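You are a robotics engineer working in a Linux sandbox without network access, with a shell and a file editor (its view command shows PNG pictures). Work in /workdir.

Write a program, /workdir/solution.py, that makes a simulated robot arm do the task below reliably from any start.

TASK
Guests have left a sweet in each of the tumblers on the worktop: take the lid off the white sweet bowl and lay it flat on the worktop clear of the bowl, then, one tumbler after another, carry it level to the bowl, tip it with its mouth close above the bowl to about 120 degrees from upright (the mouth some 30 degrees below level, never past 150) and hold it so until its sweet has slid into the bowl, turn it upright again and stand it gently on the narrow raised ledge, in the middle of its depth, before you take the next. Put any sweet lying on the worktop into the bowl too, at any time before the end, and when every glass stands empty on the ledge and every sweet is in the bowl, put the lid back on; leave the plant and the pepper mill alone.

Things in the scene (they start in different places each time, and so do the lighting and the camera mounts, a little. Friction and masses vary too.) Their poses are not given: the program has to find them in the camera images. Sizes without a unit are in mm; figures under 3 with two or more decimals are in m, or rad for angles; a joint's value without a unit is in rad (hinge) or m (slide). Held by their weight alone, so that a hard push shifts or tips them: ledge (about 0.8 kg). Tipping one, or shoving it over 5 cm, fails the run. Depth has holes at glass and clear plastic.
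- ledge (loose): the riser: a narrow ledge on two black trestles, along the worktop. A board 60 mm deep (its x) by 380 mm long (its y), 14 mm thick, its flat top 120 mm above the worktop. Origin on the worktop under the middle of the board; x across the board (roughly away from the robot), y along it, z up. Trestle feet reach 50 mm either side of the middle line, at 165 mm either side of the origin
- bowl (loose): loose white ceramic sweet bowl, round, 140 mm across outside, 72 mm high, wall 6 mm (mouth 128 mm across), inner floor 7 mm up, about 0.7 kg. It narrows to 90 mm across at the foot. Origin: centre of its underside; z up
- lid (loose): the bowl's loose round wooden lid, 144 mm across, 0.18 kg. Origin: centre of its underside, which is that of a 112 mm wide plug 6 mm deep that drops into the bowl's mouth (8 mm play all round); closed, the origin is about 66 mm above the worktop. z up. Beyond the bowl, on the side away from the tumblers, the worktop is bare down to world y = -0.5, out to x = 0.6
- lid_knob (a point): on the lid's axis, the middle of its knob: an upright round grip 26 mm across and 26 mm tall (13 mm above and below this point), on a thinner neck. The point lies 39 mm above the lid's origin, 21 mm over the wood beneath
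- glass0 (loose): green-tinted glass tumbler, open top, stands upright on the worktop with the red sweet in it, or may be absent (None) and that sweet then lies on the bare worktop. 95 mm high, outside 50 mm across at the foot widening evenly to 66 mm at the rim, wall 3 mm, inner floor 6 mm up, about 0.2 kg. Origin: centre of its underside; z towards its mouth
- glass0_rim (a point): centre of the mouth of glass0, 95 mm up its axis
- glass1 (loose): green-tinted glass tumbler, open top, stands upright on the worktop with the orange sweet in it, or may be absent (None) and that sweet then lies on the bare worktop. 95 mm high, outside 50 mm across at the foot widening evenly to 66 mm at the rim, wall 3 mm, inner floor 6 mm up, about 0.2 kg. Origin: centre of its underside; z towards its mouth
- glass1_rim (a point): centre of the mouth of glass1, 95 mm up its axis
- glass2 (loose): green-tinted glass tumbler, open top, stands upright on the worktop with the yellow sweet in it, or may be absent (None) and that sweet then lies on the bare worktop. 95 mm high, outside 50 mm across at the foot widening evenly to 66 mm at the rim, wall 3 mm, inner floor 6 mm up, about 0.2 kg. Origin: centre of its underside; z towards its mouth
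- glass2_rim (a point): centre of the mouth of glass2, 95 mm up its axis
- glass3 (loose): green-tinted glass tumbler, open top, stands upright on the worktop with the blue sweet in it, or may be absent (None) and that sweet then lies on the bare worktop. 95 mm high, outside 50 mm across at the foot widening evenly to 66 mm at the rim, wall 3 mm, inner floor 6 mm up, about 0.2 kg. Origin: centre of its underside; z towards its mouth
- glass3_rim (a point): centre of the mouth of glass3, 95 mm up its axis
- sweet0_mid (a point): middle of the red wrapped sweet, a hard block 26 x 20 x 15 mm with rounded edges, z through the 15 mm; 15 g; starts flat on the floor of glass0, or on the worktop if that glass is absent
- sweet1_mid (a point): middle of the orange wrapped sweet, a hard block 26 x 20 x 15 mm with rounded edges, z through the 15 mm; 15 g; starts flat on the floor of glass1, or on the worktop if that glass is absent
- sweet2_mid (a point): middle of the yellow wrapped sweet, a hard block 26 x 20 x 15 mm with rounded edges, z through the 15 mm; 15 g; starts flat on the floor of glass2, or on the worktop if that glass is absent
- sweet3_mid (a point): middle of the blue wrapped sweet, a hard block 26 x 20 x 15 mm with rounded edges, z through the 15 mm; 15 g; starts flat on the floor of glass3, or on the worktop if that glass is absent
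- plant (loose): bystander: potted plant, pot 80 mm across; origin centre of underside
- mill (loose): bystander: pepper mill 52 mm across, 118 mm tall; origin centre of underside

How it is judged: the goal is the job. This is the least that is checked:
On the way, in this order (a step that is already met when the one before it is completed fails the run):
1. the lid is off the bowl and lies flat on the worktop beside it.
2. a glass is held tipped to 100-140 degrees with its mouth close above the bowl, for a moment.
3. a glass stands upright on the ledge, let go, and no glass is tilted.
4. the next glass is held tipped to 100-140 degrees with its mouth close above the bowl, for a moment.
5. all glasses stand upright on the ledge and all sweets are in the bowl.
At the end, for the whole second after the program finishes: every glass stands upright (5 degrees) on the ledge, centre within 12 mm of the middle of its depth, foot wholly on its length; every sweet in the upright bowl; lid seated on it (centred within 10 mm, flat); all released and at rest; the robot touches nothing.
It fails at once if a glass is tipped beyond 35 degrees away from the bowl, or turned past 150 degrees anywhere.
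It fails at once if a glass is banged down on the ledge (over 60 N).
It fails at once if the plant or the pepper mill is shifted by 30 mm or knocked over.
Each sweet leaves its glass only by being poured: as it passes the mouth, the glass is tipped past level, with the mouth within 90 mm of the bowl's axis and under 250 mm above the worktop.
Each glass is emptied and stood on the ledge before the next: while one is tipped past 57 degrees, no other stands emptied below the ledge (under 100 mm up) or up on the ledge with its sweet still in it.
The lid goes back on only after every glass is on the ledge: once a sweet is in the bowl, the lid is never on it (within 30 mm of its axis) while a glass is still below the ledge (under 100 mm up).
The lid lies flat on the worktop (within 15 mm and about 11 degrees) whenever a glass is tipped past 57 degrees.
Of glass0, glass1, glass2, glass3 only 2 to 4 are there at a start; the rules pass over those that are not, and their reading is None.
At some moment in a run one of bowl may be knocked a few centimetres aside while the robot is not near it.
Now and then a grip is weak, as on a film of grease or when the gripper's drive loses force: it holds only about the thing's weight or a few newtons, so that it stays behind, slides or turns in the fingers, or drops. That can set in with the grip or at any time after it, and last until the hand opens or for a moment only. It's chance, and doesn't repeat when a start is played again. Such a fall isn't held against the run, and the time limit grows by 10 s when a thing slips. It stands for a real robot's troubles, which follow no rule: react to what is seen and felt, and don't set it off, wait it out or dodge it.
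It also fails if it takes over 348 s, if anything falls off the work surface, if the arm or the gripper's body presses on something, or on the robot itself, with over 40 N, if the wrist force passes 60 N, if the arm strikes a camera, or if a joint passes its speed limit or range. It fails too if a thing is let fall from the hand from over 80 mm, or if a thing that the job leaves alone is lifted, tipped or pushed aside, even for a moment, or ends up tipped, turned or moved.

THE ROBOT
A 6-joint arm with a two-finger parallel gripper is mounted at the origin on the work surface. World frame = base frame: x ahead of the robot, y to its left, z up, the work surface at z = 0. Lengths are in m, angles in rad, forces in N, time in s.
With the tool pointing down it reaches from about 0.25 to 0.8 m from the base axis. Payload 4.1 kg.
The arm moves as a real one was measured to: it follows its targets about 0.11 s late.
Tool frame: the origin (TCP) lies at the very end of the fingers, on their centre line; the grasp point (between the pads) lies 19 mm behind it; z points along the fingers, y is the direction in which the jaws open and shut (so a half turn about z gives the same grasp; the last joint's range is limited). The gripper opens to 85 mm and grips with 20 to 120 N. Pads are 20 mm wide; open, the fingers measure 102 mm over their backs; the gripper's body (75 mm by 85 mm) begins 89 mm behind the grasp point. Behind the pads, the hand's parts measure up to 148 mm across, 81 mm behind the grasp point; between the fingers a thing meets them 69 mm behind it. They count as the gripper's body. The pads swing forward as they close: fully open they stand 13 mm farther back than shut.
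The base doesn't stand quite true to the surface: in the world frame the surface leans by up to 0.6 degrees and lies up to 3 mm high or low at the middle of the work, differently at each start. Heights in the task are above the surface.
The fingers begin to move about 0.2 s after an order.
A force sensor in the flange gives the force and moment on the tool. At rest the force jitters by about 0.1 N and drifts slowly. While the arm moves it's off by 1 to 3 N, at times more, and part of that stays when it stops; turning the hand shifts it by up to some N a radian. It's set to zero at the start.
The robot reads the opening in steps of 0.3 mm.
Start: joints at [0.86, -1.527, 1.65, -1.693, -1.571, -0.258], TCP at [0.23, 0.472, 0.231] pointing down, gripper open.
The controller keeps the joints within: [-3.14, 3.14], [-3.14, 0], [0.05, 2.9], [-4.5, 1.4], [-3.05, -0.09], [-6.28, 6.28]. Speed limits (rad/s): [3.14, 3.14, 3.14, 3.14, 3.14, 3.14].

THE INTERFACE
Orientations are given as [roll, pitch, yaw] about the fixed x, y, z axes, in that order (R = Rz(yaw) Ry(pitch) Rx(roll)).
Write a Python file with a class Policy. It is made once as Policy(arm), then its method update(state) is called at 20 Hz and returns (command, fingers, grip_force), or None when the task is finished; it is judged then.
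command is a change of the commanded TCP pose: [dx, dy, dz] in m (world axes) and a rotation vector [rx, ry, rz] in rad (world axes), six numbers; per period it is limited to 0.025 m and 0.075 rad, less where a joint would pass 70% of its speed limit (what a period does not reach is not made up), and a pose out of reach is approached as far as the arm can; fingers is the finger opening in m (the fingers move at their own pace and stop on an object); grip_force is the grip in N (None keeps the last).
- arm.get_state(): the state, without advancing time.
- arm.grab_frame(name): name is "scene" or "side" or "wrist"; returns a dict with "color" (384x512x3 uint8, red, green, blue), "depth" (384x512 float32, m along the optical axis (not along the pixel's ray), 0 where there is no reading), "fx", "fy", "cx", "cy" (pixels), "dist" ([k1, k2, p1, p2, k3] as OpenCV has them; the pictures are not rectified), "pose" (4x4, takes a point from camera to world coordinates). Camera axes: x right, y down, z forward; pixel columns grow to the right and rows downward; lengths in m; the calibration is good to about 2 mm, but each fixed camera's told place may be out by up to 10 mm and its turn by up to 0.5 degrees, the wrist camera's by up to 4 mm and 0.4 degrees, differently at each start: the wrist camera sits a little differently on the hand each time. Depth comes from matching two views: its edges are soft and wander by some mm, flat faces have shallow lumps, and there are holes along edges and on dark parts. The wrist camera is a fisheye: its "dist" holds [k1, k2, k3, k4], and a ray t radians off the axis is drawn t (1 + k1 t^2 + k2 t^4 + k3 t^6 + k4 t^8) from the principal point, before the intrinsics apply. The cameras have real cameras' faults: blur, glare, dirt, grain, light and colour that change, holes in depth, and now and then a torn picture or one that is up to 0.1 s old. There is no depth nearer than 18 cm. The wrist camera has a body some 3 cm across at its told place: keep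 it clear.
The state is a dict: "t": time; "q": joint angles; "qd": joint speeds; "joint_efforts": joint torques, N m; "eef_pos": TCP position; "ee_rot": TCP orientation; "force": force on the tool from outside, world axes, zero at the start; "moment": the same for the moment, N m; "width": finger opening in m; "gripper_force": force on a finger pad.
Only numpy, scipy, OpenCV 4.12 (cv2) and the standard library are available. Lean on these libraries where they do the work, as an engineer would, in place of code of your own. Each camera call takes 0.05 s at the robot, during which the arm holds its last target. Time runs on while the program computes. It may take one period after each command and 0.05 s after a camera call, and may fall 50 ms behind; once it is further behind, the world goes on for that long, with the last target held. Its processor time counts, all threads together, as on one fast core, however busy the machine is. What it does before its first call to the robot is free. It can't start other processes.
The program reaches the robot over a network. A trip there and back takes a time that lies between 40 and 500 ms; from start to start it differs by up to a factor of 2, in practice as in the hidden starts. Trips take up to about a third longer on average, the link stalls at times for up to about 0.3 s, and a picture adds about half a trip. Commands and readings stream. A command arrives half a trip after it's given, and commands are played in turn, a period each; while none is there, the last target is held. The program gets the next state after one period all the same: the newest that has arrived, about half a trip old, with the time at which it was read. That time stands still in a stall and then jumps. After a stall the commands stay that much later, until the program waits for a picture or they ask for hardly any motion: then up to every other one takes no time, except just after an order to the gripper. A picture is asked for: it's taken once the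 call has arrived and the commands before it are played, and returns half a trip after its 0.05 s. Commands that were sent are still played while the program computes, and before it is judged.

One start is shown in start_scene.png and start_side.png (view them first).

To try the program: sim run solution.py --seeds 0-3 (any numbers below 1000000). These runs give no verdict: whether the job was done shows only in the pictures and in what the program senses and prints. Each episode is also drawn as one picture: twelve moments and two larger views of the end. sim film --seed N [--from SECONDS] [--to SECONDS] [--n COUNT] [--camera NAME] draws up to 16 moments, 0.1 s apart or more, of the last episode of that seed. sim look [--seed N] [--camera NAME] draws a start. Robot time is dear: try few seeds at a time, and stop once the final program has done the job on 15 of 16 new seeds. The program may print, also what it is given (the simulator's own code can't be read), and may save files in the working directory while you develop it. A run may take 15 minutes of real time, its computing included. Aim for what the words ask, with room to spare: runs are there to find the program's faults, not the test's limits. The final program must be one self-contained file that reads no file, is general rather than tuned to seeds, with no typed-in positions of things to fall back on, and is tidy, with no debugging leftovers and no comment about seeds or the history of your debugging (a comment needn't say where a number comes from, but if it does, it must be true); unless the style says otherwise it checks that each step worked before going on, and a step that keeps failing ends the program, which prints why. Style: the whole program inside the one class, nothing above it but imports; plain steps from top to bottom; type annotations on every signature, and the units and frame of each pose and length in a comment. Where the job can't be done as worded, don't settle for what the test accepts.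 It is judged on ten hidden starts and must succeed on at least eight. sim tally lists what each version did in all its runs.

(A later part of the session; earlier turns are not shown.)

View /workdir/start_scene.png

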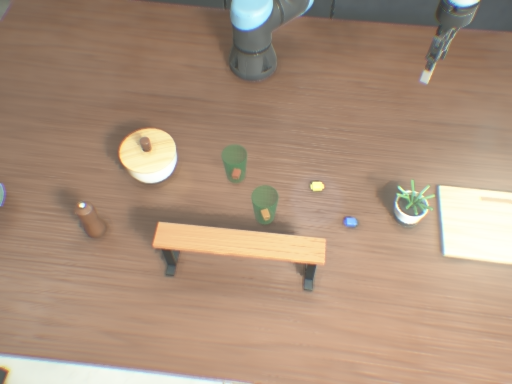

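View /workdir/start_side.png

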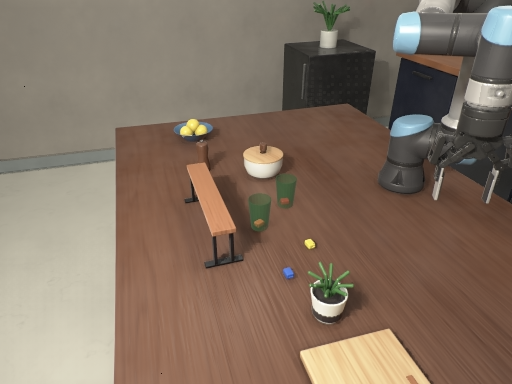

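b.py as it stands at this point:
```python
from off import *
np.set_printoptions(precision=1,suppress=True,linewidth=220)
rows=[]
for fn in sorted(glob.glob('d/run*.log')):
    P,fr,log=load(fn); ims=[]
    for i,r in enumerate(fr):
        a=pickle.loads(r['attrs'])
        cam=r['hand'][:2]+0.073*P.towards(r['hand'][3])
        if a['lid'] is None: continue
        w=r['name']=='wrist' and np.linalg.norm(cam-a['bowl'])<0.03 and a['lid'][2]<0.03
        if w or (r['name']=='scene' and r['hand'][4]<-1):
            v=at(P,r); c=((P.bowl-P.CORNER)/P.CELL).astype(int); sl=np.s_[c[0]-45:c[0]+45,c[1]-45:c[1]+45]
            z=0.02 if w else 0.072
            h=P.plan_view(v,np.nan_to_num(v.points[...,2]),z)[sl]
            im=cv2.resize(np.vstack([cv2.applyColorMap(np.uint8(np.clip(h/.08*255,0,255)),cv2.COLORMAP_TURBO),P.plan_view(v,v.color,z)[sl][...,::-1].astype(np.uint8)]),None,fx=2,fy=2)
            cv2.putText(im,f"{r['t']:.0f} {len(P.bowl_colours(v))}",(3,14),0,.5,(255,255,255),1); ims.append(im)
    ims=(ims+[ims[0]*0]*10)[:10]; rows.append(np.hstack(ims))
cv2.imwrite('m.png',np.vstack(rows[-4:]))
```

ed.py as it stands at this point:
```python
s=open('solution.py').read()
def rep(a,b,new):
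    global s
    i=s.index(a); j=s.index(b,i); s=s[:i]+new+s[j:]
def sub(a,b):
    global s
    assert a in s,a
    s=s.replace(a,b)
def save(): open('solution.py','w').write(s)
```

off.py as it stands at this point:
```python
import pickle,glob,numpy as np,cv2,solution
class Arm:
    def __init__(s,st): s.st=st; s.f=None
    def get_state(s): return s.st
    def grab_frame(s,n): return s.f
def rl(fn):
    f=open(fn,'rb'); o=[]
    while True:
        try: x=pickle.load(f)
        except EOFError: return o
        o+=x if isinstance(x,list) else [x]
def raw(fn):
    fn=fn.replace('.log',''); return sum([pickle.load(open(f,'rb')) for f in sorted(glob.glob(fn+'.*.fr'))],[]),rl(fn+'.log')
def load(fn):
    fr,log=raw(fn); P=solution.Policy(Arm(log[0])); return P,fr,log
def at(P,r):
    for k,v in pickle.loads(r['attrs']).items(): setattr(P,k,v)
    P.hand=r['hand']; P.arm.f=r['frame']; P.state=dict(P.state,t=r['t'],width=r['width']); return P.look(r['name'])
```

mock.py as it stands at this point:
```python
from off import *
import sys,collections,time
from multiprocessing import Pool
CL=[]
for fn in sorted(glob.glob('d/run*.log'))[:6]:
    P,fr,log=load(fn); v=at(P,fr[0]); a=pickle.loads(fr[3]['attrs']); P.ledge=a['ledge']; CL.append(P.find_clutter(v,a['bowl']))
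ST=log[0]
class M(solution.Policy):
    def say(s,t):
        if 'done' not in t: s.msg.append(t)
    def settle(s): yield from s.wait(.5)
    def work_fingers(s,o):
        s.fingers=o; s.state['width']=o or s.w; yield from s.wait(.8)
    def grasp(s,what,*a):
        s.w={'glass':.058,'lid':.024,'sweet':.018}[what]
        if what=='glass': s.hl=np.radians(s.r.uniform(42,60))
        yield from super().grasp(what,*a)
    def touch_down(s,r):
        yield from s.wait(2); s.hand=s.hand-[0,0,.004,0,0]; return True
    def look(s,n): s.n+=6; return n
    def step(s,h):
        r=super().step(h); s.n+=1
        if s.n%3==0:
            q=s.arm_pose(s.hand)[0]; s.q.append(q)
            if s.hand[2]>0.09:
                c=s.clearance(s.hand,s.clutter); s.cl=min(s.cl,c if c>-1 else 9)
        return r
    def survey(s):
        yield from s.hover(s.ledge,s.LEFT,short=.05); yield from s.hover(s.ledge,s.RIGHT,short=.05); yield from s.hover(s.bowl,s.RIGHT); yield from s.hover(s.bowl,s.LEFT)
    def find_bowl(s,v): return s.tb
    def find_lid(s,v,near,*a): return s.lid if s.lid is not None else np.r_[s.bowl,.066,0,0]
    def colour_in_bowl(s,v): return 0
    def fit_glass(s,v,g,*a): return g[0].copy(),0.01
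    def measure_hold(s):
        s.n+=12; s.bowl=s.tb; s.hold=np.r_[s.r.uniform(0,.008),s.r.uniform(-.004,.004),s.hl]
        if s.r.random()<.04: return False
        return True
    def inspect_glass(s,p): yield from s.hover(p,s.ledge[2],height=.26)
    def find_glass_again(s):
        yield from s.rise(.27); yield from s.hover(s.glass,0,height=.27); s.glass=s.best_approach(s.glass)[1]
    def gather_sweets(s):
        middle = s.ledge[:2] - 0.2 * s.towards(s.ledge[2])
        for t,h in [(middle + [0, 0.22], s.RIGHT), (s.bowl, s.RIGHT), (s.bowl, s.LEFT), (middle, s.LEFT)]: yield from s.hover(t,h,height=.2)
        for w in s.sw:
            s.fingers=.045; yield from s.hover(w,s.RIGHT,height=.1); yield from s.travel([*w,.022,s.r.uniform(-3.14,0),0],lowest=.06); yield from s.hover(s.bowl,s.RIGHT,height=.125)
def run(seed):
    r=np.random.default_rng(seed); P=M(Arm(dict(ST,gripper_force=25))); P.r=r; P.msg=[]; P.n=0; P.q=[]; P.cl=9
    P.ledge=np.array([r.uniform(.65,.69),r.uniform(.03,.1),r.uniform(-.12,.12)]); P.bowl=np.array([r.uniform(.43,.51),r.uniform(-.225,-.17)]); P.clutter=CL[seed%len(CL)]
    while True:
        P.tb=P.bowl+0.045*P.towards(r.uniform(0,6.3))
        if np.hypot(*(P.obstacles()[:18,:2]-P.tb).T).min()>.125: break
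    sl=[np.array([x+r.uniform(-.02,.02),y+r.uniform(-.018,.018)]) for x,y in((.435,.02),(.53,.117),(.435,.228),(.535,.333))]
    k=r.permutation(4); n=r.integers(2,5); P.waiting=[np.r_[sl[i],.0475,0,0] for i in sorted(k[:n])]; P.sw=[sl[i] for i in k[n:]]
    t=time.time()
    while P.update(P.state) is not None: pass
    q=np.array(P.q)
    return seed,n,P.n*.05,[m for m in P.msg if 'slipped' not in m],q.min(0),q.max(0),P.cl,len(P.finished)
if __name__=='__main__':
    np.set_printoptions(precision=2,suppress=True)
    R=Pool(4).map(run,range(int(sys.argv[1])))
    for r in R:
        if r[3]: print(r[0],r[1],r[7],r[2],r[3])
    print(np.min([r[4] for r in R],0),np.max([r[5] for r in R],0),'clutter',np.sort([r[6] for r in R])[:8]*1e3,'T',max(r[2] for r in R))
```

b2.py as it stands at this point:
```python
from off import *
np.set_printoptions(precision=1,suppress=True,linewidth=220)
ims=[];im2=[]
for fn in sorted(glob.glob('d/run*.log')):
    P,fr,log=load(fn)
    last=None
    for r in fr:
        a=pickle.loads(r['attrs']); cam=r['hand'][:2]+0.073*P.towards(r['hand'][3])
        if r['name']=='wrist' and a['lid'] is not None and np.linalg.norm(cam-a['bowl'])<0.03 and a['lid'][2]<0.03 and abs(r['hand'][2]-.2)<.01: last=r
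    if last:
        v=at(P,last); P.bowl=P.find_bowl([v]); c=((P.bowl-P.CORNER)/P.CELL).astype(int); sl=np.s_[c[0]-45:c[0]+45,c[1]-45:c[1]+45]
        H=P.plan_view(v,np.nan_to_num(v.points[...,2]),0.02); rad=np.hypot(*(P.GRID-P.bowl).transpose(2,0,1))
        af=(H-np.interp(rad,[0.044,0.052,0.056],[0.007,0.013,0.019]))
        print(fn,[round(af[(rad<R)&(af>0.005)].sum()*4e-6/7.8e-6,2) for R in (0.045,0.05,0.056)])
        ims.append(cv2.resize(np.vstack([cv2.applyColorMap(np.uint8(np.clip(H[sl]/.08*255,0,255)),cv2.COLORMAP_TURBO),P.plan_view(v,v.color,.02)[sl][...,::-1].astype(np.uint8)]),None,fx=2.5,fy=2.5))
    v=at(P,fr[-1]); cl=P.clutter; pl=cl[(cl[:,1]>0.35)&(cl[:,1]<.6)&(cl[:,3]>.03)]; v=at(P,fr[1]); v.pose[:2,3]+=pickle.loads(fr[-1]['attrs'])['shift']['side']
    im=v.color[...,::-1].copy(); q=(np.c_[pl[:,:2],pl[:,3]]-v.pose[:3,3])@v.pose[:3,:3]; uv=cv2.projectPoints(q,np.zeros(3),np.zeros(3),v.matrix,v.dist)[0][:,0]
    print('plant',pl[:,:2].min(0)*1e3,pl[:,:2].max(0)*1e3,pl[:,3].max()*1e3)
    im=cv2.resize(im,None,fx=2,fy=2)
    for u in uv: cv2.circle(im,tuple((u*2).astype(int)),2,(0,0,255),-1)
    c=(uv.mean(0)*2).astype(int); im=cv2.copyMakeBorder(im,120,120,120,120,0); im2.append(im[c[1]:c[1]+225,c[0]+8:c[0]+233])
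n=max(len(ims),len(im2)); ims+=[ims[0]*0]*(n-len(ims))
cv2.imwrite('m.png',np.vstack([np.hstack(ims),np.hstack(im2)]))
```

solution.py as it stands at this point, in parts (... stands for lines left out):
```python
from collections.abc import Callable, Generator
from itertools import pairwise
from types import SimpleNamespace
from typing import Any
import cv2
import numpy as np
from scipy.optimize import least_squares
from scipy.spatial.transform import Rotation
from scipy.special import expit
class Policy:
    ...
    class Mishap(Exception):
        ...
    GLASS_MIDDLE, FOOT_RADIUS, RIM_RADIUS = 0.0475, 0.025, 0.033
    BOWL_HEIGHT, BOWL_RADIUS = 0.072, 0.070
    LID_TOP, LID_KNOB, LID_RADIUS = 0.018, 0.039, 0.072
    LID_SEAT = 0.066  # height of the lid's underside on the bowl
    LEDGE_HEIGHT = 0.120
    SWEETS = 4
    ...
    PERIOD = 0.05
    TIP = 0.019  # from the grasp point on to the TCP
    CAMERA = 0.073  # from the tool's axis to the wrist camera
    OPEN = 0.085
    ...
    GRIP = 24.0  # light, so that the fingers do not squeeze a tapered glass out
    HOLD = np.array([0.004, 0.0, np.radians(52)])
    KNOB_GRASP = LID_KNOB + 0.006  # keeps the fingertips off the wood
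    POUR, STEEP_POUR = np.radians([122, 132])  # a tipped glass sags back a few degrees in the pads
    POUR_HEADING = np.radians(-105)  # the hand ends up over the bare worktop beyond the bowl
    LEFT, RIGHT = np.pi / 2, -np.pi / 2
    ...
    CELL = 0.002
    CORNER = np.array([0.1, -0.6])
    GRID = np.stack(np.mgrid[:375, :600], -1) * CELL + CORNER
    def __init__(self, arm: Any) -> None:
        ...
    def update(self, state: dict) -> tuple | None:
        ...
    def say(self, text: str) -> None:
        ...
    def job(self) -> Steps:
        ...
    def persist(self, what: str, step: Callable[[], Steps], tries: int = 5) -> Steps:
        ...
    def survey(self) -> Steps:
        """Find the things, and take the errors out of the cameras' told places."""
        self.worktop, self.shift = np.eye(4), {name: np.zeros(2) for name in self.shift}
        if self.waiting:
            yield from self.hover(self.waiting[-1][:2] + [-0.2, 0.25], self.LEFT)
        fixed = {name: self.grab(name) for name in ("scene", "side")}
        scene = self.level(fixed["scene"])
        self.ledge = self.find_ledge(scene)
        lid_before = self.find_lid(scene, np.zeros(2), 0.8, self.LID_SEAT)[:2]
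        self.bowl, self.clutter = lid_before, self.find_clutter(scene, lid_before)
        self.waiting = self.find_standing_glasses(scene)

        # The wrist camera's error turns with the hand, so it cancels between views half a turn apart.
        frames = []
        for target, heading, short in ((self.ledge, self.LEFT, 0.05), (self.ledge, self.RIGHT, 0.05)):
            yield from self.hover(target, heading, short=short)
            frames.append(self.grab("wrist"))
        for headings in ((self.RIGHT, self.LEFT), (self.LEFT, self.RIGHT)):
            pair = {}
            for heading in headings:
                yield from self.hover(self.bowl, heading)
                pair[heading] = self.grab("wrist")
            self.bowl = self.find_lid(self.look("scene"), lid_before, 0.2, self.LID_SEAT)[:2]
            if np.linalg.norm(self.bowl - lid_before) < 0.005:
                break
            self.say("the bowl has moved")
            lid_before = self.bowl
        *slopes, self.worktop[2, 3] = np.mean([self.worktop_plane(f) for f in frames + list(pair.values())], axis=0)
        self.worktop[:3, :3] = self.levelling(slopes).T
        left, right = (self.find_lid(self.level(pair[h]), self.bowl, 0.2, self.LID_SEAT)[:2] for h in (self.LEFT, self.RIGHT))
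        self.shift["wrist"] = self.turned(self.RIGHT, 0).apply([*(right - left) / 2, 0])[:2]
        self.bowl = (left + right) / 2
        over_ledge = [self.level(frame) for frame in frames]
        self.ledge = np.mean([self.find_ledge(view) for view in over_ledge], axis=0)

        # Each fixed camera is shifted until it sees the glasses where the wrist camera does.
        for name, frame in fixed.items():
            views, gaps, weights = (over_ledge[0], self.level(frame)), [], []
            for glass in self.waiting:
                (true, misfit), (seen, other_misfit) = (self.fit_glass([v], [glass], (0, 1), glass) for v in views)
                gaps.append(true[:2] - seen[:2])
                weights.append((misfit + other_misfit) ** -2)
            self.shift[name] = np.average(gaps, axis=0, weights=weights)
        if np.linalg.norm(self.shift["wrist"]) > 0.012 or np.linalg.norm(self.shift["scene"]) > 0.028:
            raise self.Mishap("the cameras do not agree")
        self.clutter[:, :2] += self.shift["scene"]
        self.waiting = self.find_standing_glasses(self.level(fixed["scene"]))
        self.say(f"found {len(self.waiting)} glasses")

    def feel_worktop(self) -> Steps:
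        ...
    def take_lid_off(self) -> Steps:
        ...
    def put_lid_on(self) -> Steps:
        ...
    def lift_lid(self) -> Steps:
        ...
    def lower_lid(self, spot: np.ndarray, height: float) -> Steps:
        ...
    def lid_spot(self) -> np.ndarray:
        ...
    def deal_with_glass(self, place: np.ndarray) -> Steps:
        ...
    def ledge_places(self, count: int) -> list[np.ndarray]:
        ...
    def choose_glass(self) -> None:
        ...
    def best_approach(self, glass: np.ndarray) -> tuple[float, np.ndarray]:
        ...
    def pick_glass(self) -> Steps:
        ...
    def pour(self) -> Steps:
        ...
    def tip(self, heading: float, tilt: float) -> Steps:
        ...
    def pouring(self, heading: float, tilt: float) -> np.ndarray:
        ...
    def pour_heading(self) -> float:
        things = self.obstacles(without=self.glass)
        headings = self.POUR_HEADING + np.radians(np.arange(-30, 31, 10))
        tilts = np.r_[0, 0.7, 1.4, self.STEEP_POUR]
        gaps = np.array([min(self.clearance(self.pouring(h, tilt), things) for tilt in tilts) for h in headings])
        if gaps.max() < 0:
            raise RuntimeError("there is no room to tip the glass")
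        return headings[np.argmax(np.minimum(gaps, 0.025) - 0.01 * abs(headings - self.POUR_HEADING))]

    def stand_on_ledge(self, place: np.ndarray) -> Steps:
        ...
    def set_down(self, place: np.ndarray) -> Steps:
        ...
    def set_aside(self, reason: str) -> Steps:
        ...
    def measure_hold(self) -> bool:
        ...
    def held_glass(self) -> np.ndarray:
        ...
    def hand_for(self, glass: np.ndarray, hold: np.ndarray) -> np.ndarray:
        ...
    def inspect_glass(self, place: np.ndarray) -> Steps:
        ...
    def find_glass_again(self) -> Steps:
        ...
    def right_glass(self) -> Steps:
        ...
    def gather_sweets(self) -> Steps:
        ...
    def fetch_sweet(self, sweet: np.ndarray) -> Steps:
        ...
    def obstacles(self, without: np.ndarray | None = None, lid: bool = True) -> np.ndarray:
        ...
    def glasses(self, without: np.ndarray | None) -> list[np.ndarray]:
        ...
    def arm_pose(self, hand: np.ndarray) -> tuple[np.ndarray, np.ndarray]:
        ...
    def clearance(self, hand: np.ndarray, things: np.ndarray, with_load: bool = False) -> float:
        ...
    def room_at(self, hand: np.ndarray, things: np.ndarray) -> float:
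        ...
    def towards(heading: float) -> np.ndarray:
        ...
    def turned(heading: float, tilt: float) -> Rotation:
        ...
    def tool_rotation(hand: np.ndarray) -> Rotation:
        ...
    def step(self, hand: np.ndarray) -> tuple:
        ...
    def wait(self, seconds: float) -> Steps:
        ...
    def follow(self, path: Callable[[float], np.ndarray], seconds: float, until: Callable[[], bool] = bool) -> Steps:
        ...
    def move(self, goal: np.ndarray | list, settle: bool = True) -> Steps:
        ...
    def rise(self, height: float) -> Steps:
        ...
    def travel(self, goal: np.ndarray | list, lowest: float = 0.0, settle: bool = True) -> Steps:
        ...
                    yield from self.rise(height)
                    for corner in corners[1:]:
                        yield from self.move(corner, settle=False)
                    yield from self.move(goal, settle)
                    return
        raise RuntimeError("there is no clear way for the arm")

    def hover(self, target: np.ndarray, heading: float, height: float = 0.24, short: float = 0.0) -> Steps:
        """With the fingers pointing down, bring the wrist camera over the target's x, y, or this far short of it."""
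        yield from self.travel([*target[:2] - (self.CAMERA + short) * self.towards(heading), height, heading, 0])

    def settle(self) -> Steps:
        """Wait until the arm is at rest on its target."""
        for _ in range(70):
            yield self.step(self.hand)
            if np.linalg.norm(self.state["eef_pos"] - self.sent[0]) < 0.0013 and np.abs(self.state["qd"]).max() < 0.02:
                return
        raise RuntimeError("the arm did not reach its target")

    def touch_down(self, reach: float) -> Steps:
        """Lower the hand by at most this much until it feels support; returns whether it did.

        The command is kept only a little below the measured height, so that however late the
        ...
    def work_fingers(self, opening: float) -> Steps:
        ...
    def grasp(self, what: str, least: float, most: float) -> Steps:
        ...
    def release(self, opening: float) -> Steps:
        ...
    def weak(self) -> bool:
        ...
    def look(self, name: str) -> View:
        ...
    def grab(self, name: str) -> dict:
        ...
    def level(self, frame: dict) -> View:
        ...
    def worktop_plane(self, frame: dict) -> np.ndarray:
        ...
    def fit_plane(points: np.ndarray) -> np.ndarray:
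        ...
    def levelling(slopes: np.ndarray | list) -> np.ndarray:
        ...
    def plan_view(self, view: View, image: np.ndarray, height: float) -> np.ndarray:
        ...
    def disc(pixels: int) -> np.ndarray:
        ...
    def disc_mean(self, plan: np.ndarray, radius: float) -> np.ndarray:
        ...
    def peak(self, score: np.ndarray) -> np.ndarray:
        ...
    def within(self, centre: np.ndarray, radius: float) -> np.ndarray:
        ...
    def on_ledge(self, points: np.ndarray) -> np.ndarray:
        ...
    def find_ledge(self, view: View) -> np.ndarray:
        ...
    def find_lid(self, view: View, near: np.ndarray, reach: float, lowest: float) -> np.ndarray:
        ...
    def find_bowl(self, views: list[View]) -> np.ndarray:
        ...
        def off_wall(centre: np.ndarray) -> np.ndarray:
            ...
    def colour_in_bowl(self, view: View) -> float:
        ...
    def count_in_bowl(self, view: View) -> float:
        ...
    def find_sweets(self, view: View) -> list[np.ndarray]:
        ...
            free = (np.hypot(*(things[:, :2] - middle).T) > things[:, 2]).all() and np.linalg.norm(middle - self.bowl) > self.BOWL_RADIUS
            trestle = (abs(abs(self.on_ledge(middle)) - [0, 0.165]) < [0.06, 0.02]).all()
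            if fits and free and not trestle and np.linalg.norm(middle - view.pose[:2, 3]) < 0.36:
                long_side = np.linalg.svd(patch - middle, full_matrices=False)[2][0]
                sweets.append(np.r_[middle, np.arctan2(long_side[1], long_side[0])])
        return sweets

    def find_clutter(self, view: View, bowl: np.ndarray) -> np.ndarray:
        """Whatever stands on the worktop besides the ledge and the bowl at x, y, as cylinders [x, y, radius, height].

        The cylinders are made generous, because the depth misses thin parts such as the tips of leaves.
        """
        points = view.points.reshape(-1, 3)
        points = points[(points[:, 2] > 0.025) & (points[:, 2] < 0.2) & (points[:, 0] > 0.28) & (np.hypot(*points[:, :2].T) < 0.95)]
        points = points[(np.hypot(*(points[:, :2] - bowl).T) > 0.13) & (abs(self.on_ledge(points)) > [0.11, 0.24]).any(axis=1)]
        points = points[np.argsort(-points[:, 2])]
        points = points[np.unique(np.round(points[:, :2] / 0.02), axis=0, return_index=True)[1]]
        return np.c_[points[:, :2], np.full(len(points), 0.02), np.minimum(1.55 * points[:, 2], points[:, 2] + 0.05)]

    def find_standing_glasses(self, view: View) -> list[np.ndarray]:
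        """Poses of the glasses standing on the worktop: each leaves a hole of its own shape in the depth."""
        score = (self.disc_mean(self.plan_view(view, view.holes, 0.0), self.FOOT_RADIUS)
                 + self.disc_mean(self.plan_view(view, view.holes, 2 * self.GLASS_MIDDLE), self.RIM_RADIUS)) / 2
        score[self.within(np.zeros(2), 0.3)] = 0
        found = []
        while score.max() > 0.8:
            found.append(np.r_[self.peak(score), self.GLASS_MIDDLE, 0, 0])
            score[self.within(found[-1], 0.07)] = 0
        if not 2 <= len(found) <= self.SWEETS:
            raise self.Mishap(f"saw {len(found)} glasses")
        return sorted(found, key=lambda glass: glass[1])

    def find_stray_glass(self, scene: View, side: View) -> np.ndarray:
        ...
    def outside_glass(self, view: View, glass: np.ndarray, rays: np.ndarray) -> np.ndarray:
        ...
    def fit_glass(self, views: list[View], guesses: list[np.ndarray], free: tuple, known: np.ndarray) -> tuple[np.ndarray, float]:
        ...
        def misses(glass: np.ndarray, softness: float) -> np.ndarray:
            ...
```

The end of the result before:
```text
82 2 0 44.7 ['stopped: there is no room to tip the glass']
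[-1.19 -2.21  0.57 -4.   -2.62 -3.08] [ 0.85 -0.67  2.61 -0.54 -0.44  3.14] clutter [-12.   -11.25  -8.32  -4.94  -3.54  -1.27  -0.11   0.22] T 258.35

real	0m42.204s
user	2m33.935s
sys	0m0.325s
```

```bash
cd /workdir; cat > b.py <<'E'
import mock,numpy as np,traceback
from multiprocessing import Pool
np.set_printoptions(precision=3,suppress=True,linewidth=200)
o=mock.M.step
def step(s,h):
    c=s.cl; r=o(s,h)
    if s.cl<c and s.cl<0.008: s.info=(s.hand,[f.name for f in traceback.extract_stack()][-7:-1],s.tb,s.clutter[np.argmin(np.hypot(*(s.clutter[:,:2]-s.hand[:2]).T))]); mock.I=s.info
    return r
mock.M.step=step
ph=mock.M.pour_heading
def pour_heading(s):
    try: return ph(s)
    except RuntimeError:
        print(s.bowl,s.ledge,s.lid,s.hold)
        for h in np.radians(np.arange(-135,-50,10)): print(np.array([s.clearance(s.pouring(h,t),s.obstacles(without=s.glass)) for t in (0,.7,1.4,2.12,2.3)]))
        raise
mock.M.pour_heading=pour_heading
def f(i):
    mock.I=None; r=mock.run(i)
    if mock.I: print(i,round(r[6],3),*mock.I)
Pool(4).map(f,range(120))
E
python3 b.py
```

```text
18 0.0 [ 0.551  0.42   0.1   -1.571  0.   ] ['gather_sweets', 'hover', 'travel', 'move', 'settle', 'wait'] [ 0.395 -0.19 ] [0.533 0.462 0.02  0.097]
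53 -0.012 [ 0.539  0.411  0.1   -1.571  0.   ] ['persist', 'gather_sweets', 'hover', 'travel', 'move', 'follow'] [ 0.483 -0.258] [0.52  0.429 0.02  0.08 ]
59 -0.005 [ 0.519  0.406  0.101 -1.571  0.   ] ['persist', 'gather_sweets', 'hover', 'travel', 'move', 'follow'] [ 0.484 -0.177] [0.52  0.429 0.02  0.08 ]
60 -0.0 [ 0.538  0.416  0.1   -1.571  0.   ] ['gather_sweets', 'hover', 'travel', 'move', 'settle', 'wait'] [ 0.467 -0.192] [0.511 0.447 0.02  0.092]
[ 0.55  -0.219] [ 0.69   0.09  -0.068] [ 0.446 -0.403  0.     0.     0.   ] [ 0.005 -0.001  0.776]
[ 0.032  0.046  0.011 -1.    -1.   ]
[ 0.041  0.046  0.016 -0.004 -0.005]
[ 0.047  0.046  0.023 -0.007 -0.015]
[ 0.047  0.046  0.028 -0.008 -0.019]
[ 0.047  0.046  0.028 -0.012 -0.018]
[ 0.047  0.046  0.028 -0.011 -0.019]
[ 0.047  0.046  0.029 -0.018 -0.029]
[ 0.047  0.046  0.026 -0.031 -0.041]
[ 0.047  0.046  0.018 -0.045 -1.   ]
83 -0.004 [ 0.543  0.402  0.1   -1.571  0.   ] ['persist', 'gather_sweets', 'hover', 'travel', 'move', 'follow'] [ 0.455 -0.161] [0.52  0.429 0.02  0.08 ]
112 0.002 [ 0.554  0.417  0.1   -1.571  0.   ] ['gather_sweets', 'hover', 'travel', 'move', 'settle', 'wait'] [ 0.386 -0.22 ] [0.522 0.448 0.02  0.092]
27 -0.008 [ 0.549  0.421  0.1   -1.571  0.   ] ['persist', 'gather_sweets', 'hover', 'travel', 'move', 'follow'] [ 0.468 -0.217] [0.533 0.447 0.02  0.095]
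29 -0.011 [ 0.554  0.419  0.1   -1.571  0.   ] ['gather_sweets', 'hover', 'travel', 'move', 'settle', 'wait'] [ 0.496 -0.212] [0.554 0.444 0.02  0.099]
35 0.003 [ 0.554  0.401  0.101 -1.571  0.   ] ['persist', 'gather_sweets', 'hover', 'travel', 'move', 'follow'] [ 0.551 -0.219] [0.554 0.444 0.02  0.099]
74 0.004 [ 0.54   0.423  0.101 -1.571  0.   ] ['persist', 'gather_sweets', 'hover', 'travel', 'move', 'follow'] [ 0.439 -0.201] [0.506 0.457 0.02  0.095]
78 0.003 [ 0.544  0.414  0.1   -1.571  0.   ] ['persist', 'gather_sweets', 'hover', 'travel', 'move', 'follow'] [ 0.456 -0.224] [0.511 0.447 0.02  0.092]
42 -0.001 [ 0.541  0.418  0.1   -1.571  0.   ] ['gather_sweets', 'hover', 'travel', 'move', 'settle', 'wait'] [ 0.53  -0.226] [0.511 0.447 0.02  0.092]
45 0.005 [ 0.544  0.407  0.1   -1.571  0.   ] ['persist', 'gather_sweets', 'hover', 'travel', 'move', 'follow'] [ 0.504 -0.241] [0.533 0.447 0.02  0.095]
66 0.001 [ 0.521  0.414  0.101 -1.571  0.   ] ['persist', 'gather_sweets', 'hover', 'travel', 'move', 'follow'] [ 0.507 -0.235] [0.511 0.447 0.02  0.092]
103 0.008 [ 0.553  0.399  0.1   -1.571  0.   ] ['gather_sweets', 'hover', 'travel', 'move', 'settle', 'wait'] [ 0.488 -0.134] [0.537 0.437 0.02  0.092]
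```

```bash
cd /workdir; python3 - <<'E'
from ed import *
rep("    def find_clutter(","    def find_standing_glasses(",'''    def find_clutter(self, views: list[View], bowl: np.ndarray) -> np.ndarray:
        """Whatever stands on the worktop besides the ledge and the bowl at x, y, as cylinders [x, y, radius, height].

        Points smeared along the line of sight at edges are left out. The cylinders are made generous,
        because the depth misses thin parts such as the tips of leaves.
        """
        points = np.vstack([view.points[np.hypot(*np.gradient(cv2.blur(view.depth, (3, 3)))) < 0.008] for view in views])
        points = points[(points[:, 2] > 0.028) & (points[:, 2] < 0.17) & (points[:, 0] > 0.3) & (np.hypot(*points[:, :2].T) < 0.95)]
        points = points[(np.hypot(*(points[:, :2] - bowl).T) > 0.13) & (abs(self.on_ledge(points)) > [0.11, 0.24]).any(axis=1)]
        points = points[np.argsort(-points[:, 2])]
        points = points[np.unique(np.round(points[:, :2] / 0.02), axis=0, return_index=True)[1]]
        return np.c_[points[:, :2], np.full(len(points), 0.025), np.minimum(1.55 * points[:, 2], points[:, 2] + 0.05)]

''')
sub("self.bowl, self.clutter = lid_before, self.find_clutter(scene, lid_before)","self.bowl = bowl_at_start = lid_before\n        self.clutter = self.find_clutter([scene], bowl_at_start)")
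sub('''        self.clutter[:, :2] += self.shift["scene"]
''','''        self.clutter = self.find_clutter([self.level(frame) for frame in fixed.values()], bowl_at_start + self.shift["scene"])
''')
rep("    def hover(","    def settle(",'''    def hover(self, target: np.ndarray, heading: float, height: float = 0.24, short: float = 0.0) -> Steps:
        """With the fingers pointing down, bring the wrist camera over the target's x, y, or this far short of it.

        The hand stays at this height, or higher if something is in its way.
        """
        goal, things = np.r_[target[:2] - (self.CAMERA + short) * self.towards(heading), height, heading, 0], self.obstacles()
        while 0 <= self.clearance(goal, things) + 0.5 < 0.518:
            goal[2] += 0.01
        yield from self.travel(goal)

'''.replace("0 <= self.clearance(goal, things) + 0.5 < 0.518","self.clearance(goal, things) < 0.018 and goal[2] < 0.35"))
sub("tilts = np.r_[0, 0.7, 1.4, self.STEEP_POUR]","tilts = np.linspace(0, self.STEEP_POUR if self.stuck else self.POUR, 5)")
sub("if gaps.max() < 0:","if gaps.max() < -0.005:")
save()
E
sed -i "s/CL.append(P.find_clutter(v,a\['bowl'\]))/sh=pickle.loads(fr[-1]['attrs']); V=[]\n    for r in fr[:2]: V.append(at(P,dict(r,attrs=fr[-1]['attrs'])))\n    CL.append(P.find_clutter(V,a['bowl']))/" mock.py
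cat > b2.py <<'E'
import mock
from off import *
ims=[]
for fn,cl in zip(sorted(glob.glob('d/run*.log'))[:3],mock.CL):
    P,fr,log=load(fn); row=[]
    for r in fr[:2]:
        v=at(P,dict(r,attrs=fr[-1]['attrs'])); im=cv2.resize(v.color[...,::-1],None,fx=1.3,fy=1.3)
        q=(np.c_[cl[:,:2],cl[:,3]]-v.pose[:3,3])@v.pose[:3,:3]; uv=cv2.projectPoints(q,np.zeros(3),np.zeros(3),v.matrix,v.dist)[0][:,0]
        for u in uv: cv2.circle(im,tuple((u*1.3).astype(int)),2,(0,0,255),-1)
        row.append(im)
    im=np.zeros((499,666,3),np.uint8)
    for c in cl[np.argsort(cl[:,3])]: cv2.circle(im,(int(333+c[1]*450),int(c[0]*450)),int(c[2]*450),cv2.applyColorMap(np.uint8([[min(255,c[3]*1275)]]),cv2.COLORMAP_TURBO)[0,0].tolist(),-1)
    ims.append(np.hstack(row+[im]))
cv2.imwrite('m.png',np.vstack(ims))
E
python3 b2.py; python3 mock.py 160
```

View /workdir/m.png

```text
[-1.19 -2.21  0.57 -4.   -2.62 -3.13] [ 0.87 -0.75  2.61 -0.54 -0.35  3.14] clutter [ 0.33  6.96  7.39  7.42  7.63 14.06 14.99 15.62] T 258.0
```

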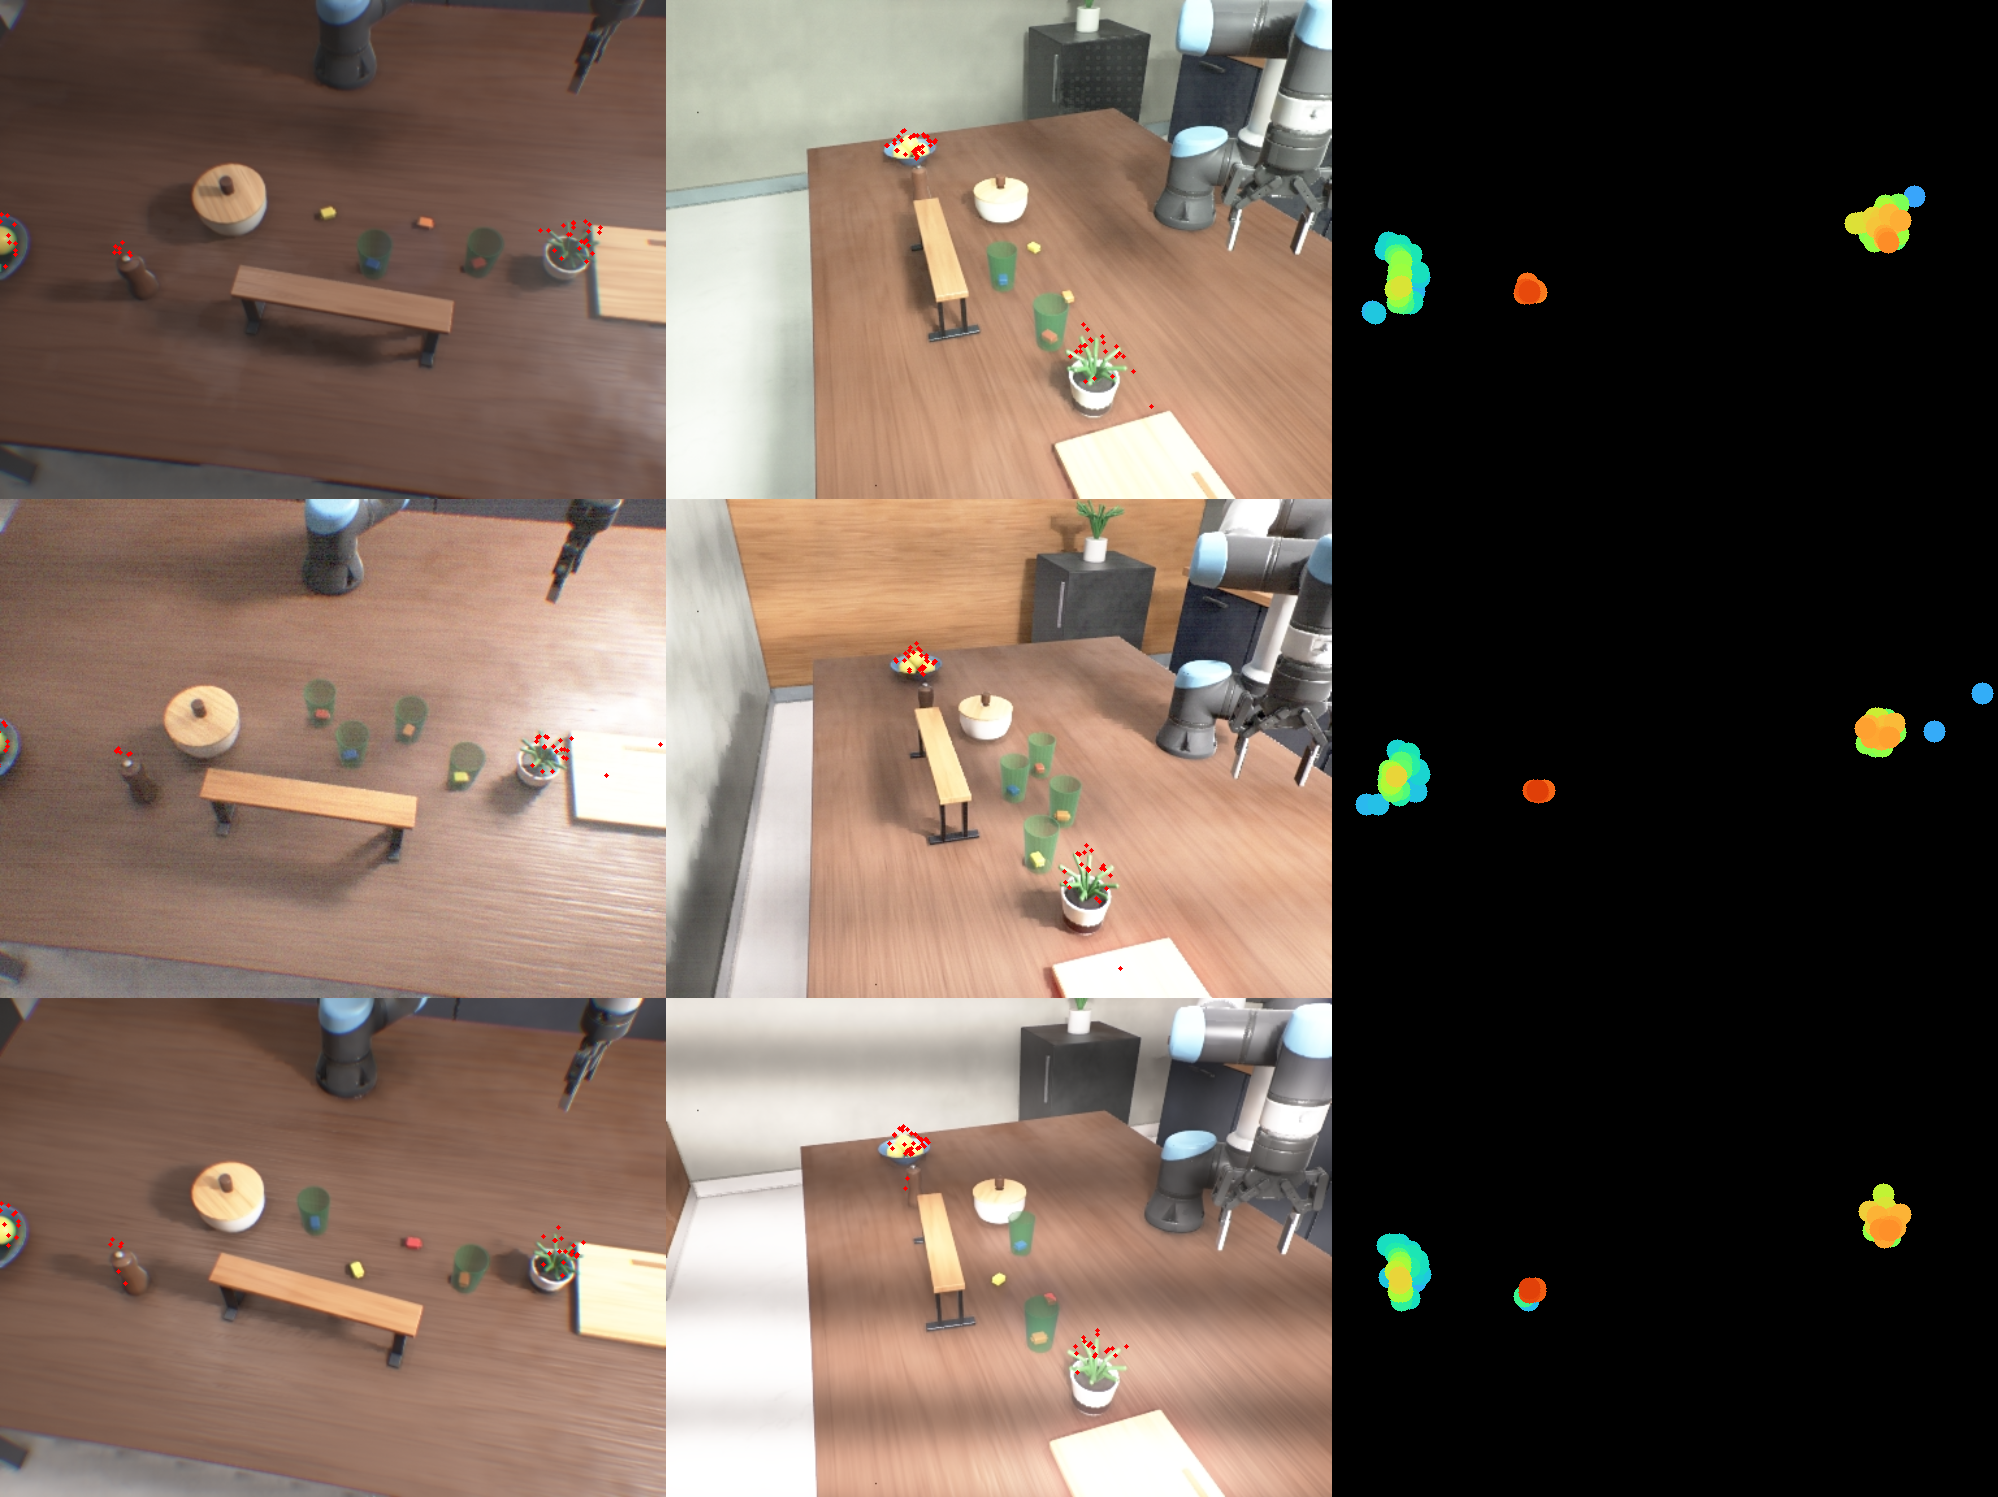

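```bash
cd /workdir; cat > inj.py <<'E'

_D=Policy
class Policy(_D):
    def update(s,st):
        r=super().update(st)
        if r is None: return r
        if not hasattr(s,'_todo'): s._todo=list(FAULTS); s._open=0
        if s._todo and s.least_width and not s._open:
            f=s._todo[0]; d=np.linalg.norm(s.hand[:2]-s.bowl)
            if eval(f): s._todo.pop(0); s._open=9; s.say('   INJECT '+f)
        if s._open:
            s._open-=1; return (r[0],min(0.085,s.least_width+0.035),r[2])
        return r
E
mk(){ (cat solution.py devtail.py; echo "FAULTS=$2"; cat inj.py) > $1; }
mk f1.py '["s.hold is None and 0.03<d<0.1","s.hold is not None and s.hand[2]>0.11 and 0.16<d<0.2 and not s.poured"]'
mk f2.py '["s.hold is not None and s.hand[4]<-0.9","s.hold is None and s.least_width<0.01 and s.hand[2]>0.1"]'
sim run f1.py --seeds 11-11 > o1.txt; sim run f2.py --seeds 12-12 >o2.txt; cat o1.txt o2.txt
```

```text
seed 11: ran (31.53 s, 0.25 s of it while the program computed)
  peaks (forces smoothed over 0.04 s; joint_speed as a share of its limit): {'wrist_N': 12.14, 'joint_speed': 0.47}
  printed:
    d/run_27116548
      15.1 s  found 2 glasses
      15.1 s  done: survey the worktop
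      19.5 s     touch True after 2.2
      19.8 s  done: feel for the worktop
      26.0 s     INJECT s.hold is None and 0.03<d<0.1
      26.4 s     weak True w 26.7 f 0.0
      27.1 s  mishap: the thing in the hand has slipped out
      27.1 s     weak False w 10.0 f 0.0
      28.9 s  mishap: the lid is not to be seen
      29.2 s  mishap: the lid is not to be seen
      29.6 s  mishap: the lid is not to be seen
      29.9 s  mishap: the lid is not to be seen
      29.9 s  stopped: could not take the lid off in 5 tries
seed 11 drawn, picture: /workdir/pics/film_22_11.png
1 run
seed 12: ran (80.84 s, 1.43 s of it while the program computed)
  peaks (forces smoothed over 0.04 s; joint_speed as a share of its limit): {'wrist_N': 12.7, 'joint_speed': 0.48}
  printed:
    d/run_27142625
      16.0 s  the bowl has moved
      21.9 s  found 3 glasses
      21.9 s  done: survey the worktop
      31.8 s     touch True after 6.5
      32.1 s  done: feel for the worktop
      43.4 s     touch True after 4.4
      45.8 s     lid [ 0.6 -0.6 -1.2] 0.05
      45.8 s  done: take the lid off
      45.8 s     pick [ 0.427  0.014  0.048 -1.047  0.   ] gap 0.038
      55.3 s     hold 1.4 0.0 52.2 mis 0.006 w 58.6 f 26.2 True
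      58.6 s     hold 12.5 -3.6 60.1 mis 0.012 w 58.6 f 26.2 True
      62.1 s     INJECT s.hold is not None and s.hand[4]<-0.9
      62.5 s     weak True w 62.2 f 0.0
      63.2 s  mishap: the thing in the hand has slipped out
      63.2 s     weak False w 40.3 f 0.0
      68.7 s     stray [ 0.468 -0.193  0.057  1.608  0.176] 0.091
      68.7 s     pick [ 0.468 -0.193  0.057 -1.745  0.   ] gap -0.006
      68.7 s  mishap: there is no room for the hand at the glass
      72.0 s     stray [ 0.467 -0.192  0.057  1.672  0.177] 0.089
      72.0 s     pick [ 0.467 -0.192  0.057 -1.745  0.   ] gap -0.007
      72.0 s  mishap: there is no room for the hand at the glass
      75.0 s     stray [ 0.468 -0.193  0.057  1.577  0.174] 0.092
      75.0 s     pick [ 0.468 -0.193  0.057 -1.571  0.   ] gap -0.006
      75.0 s  mishap: there is no room for the hand at the glass
      78.1 s     stray [ 0.466 -0.193  0.057  1.628  0.178] 0.092
      78.1 s     pick [ 0.466 -0.193  0.057 -1.571  0.   ] gap -0.006
      78.1 s  mishap: there is no room for the hand at the glass
      78.1 s  stopped: could not empty a glass and stand it on the ledge in 5 tries
seed 12 drawn, picture: /workdir/pics/film_23_12.png
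1 run
```

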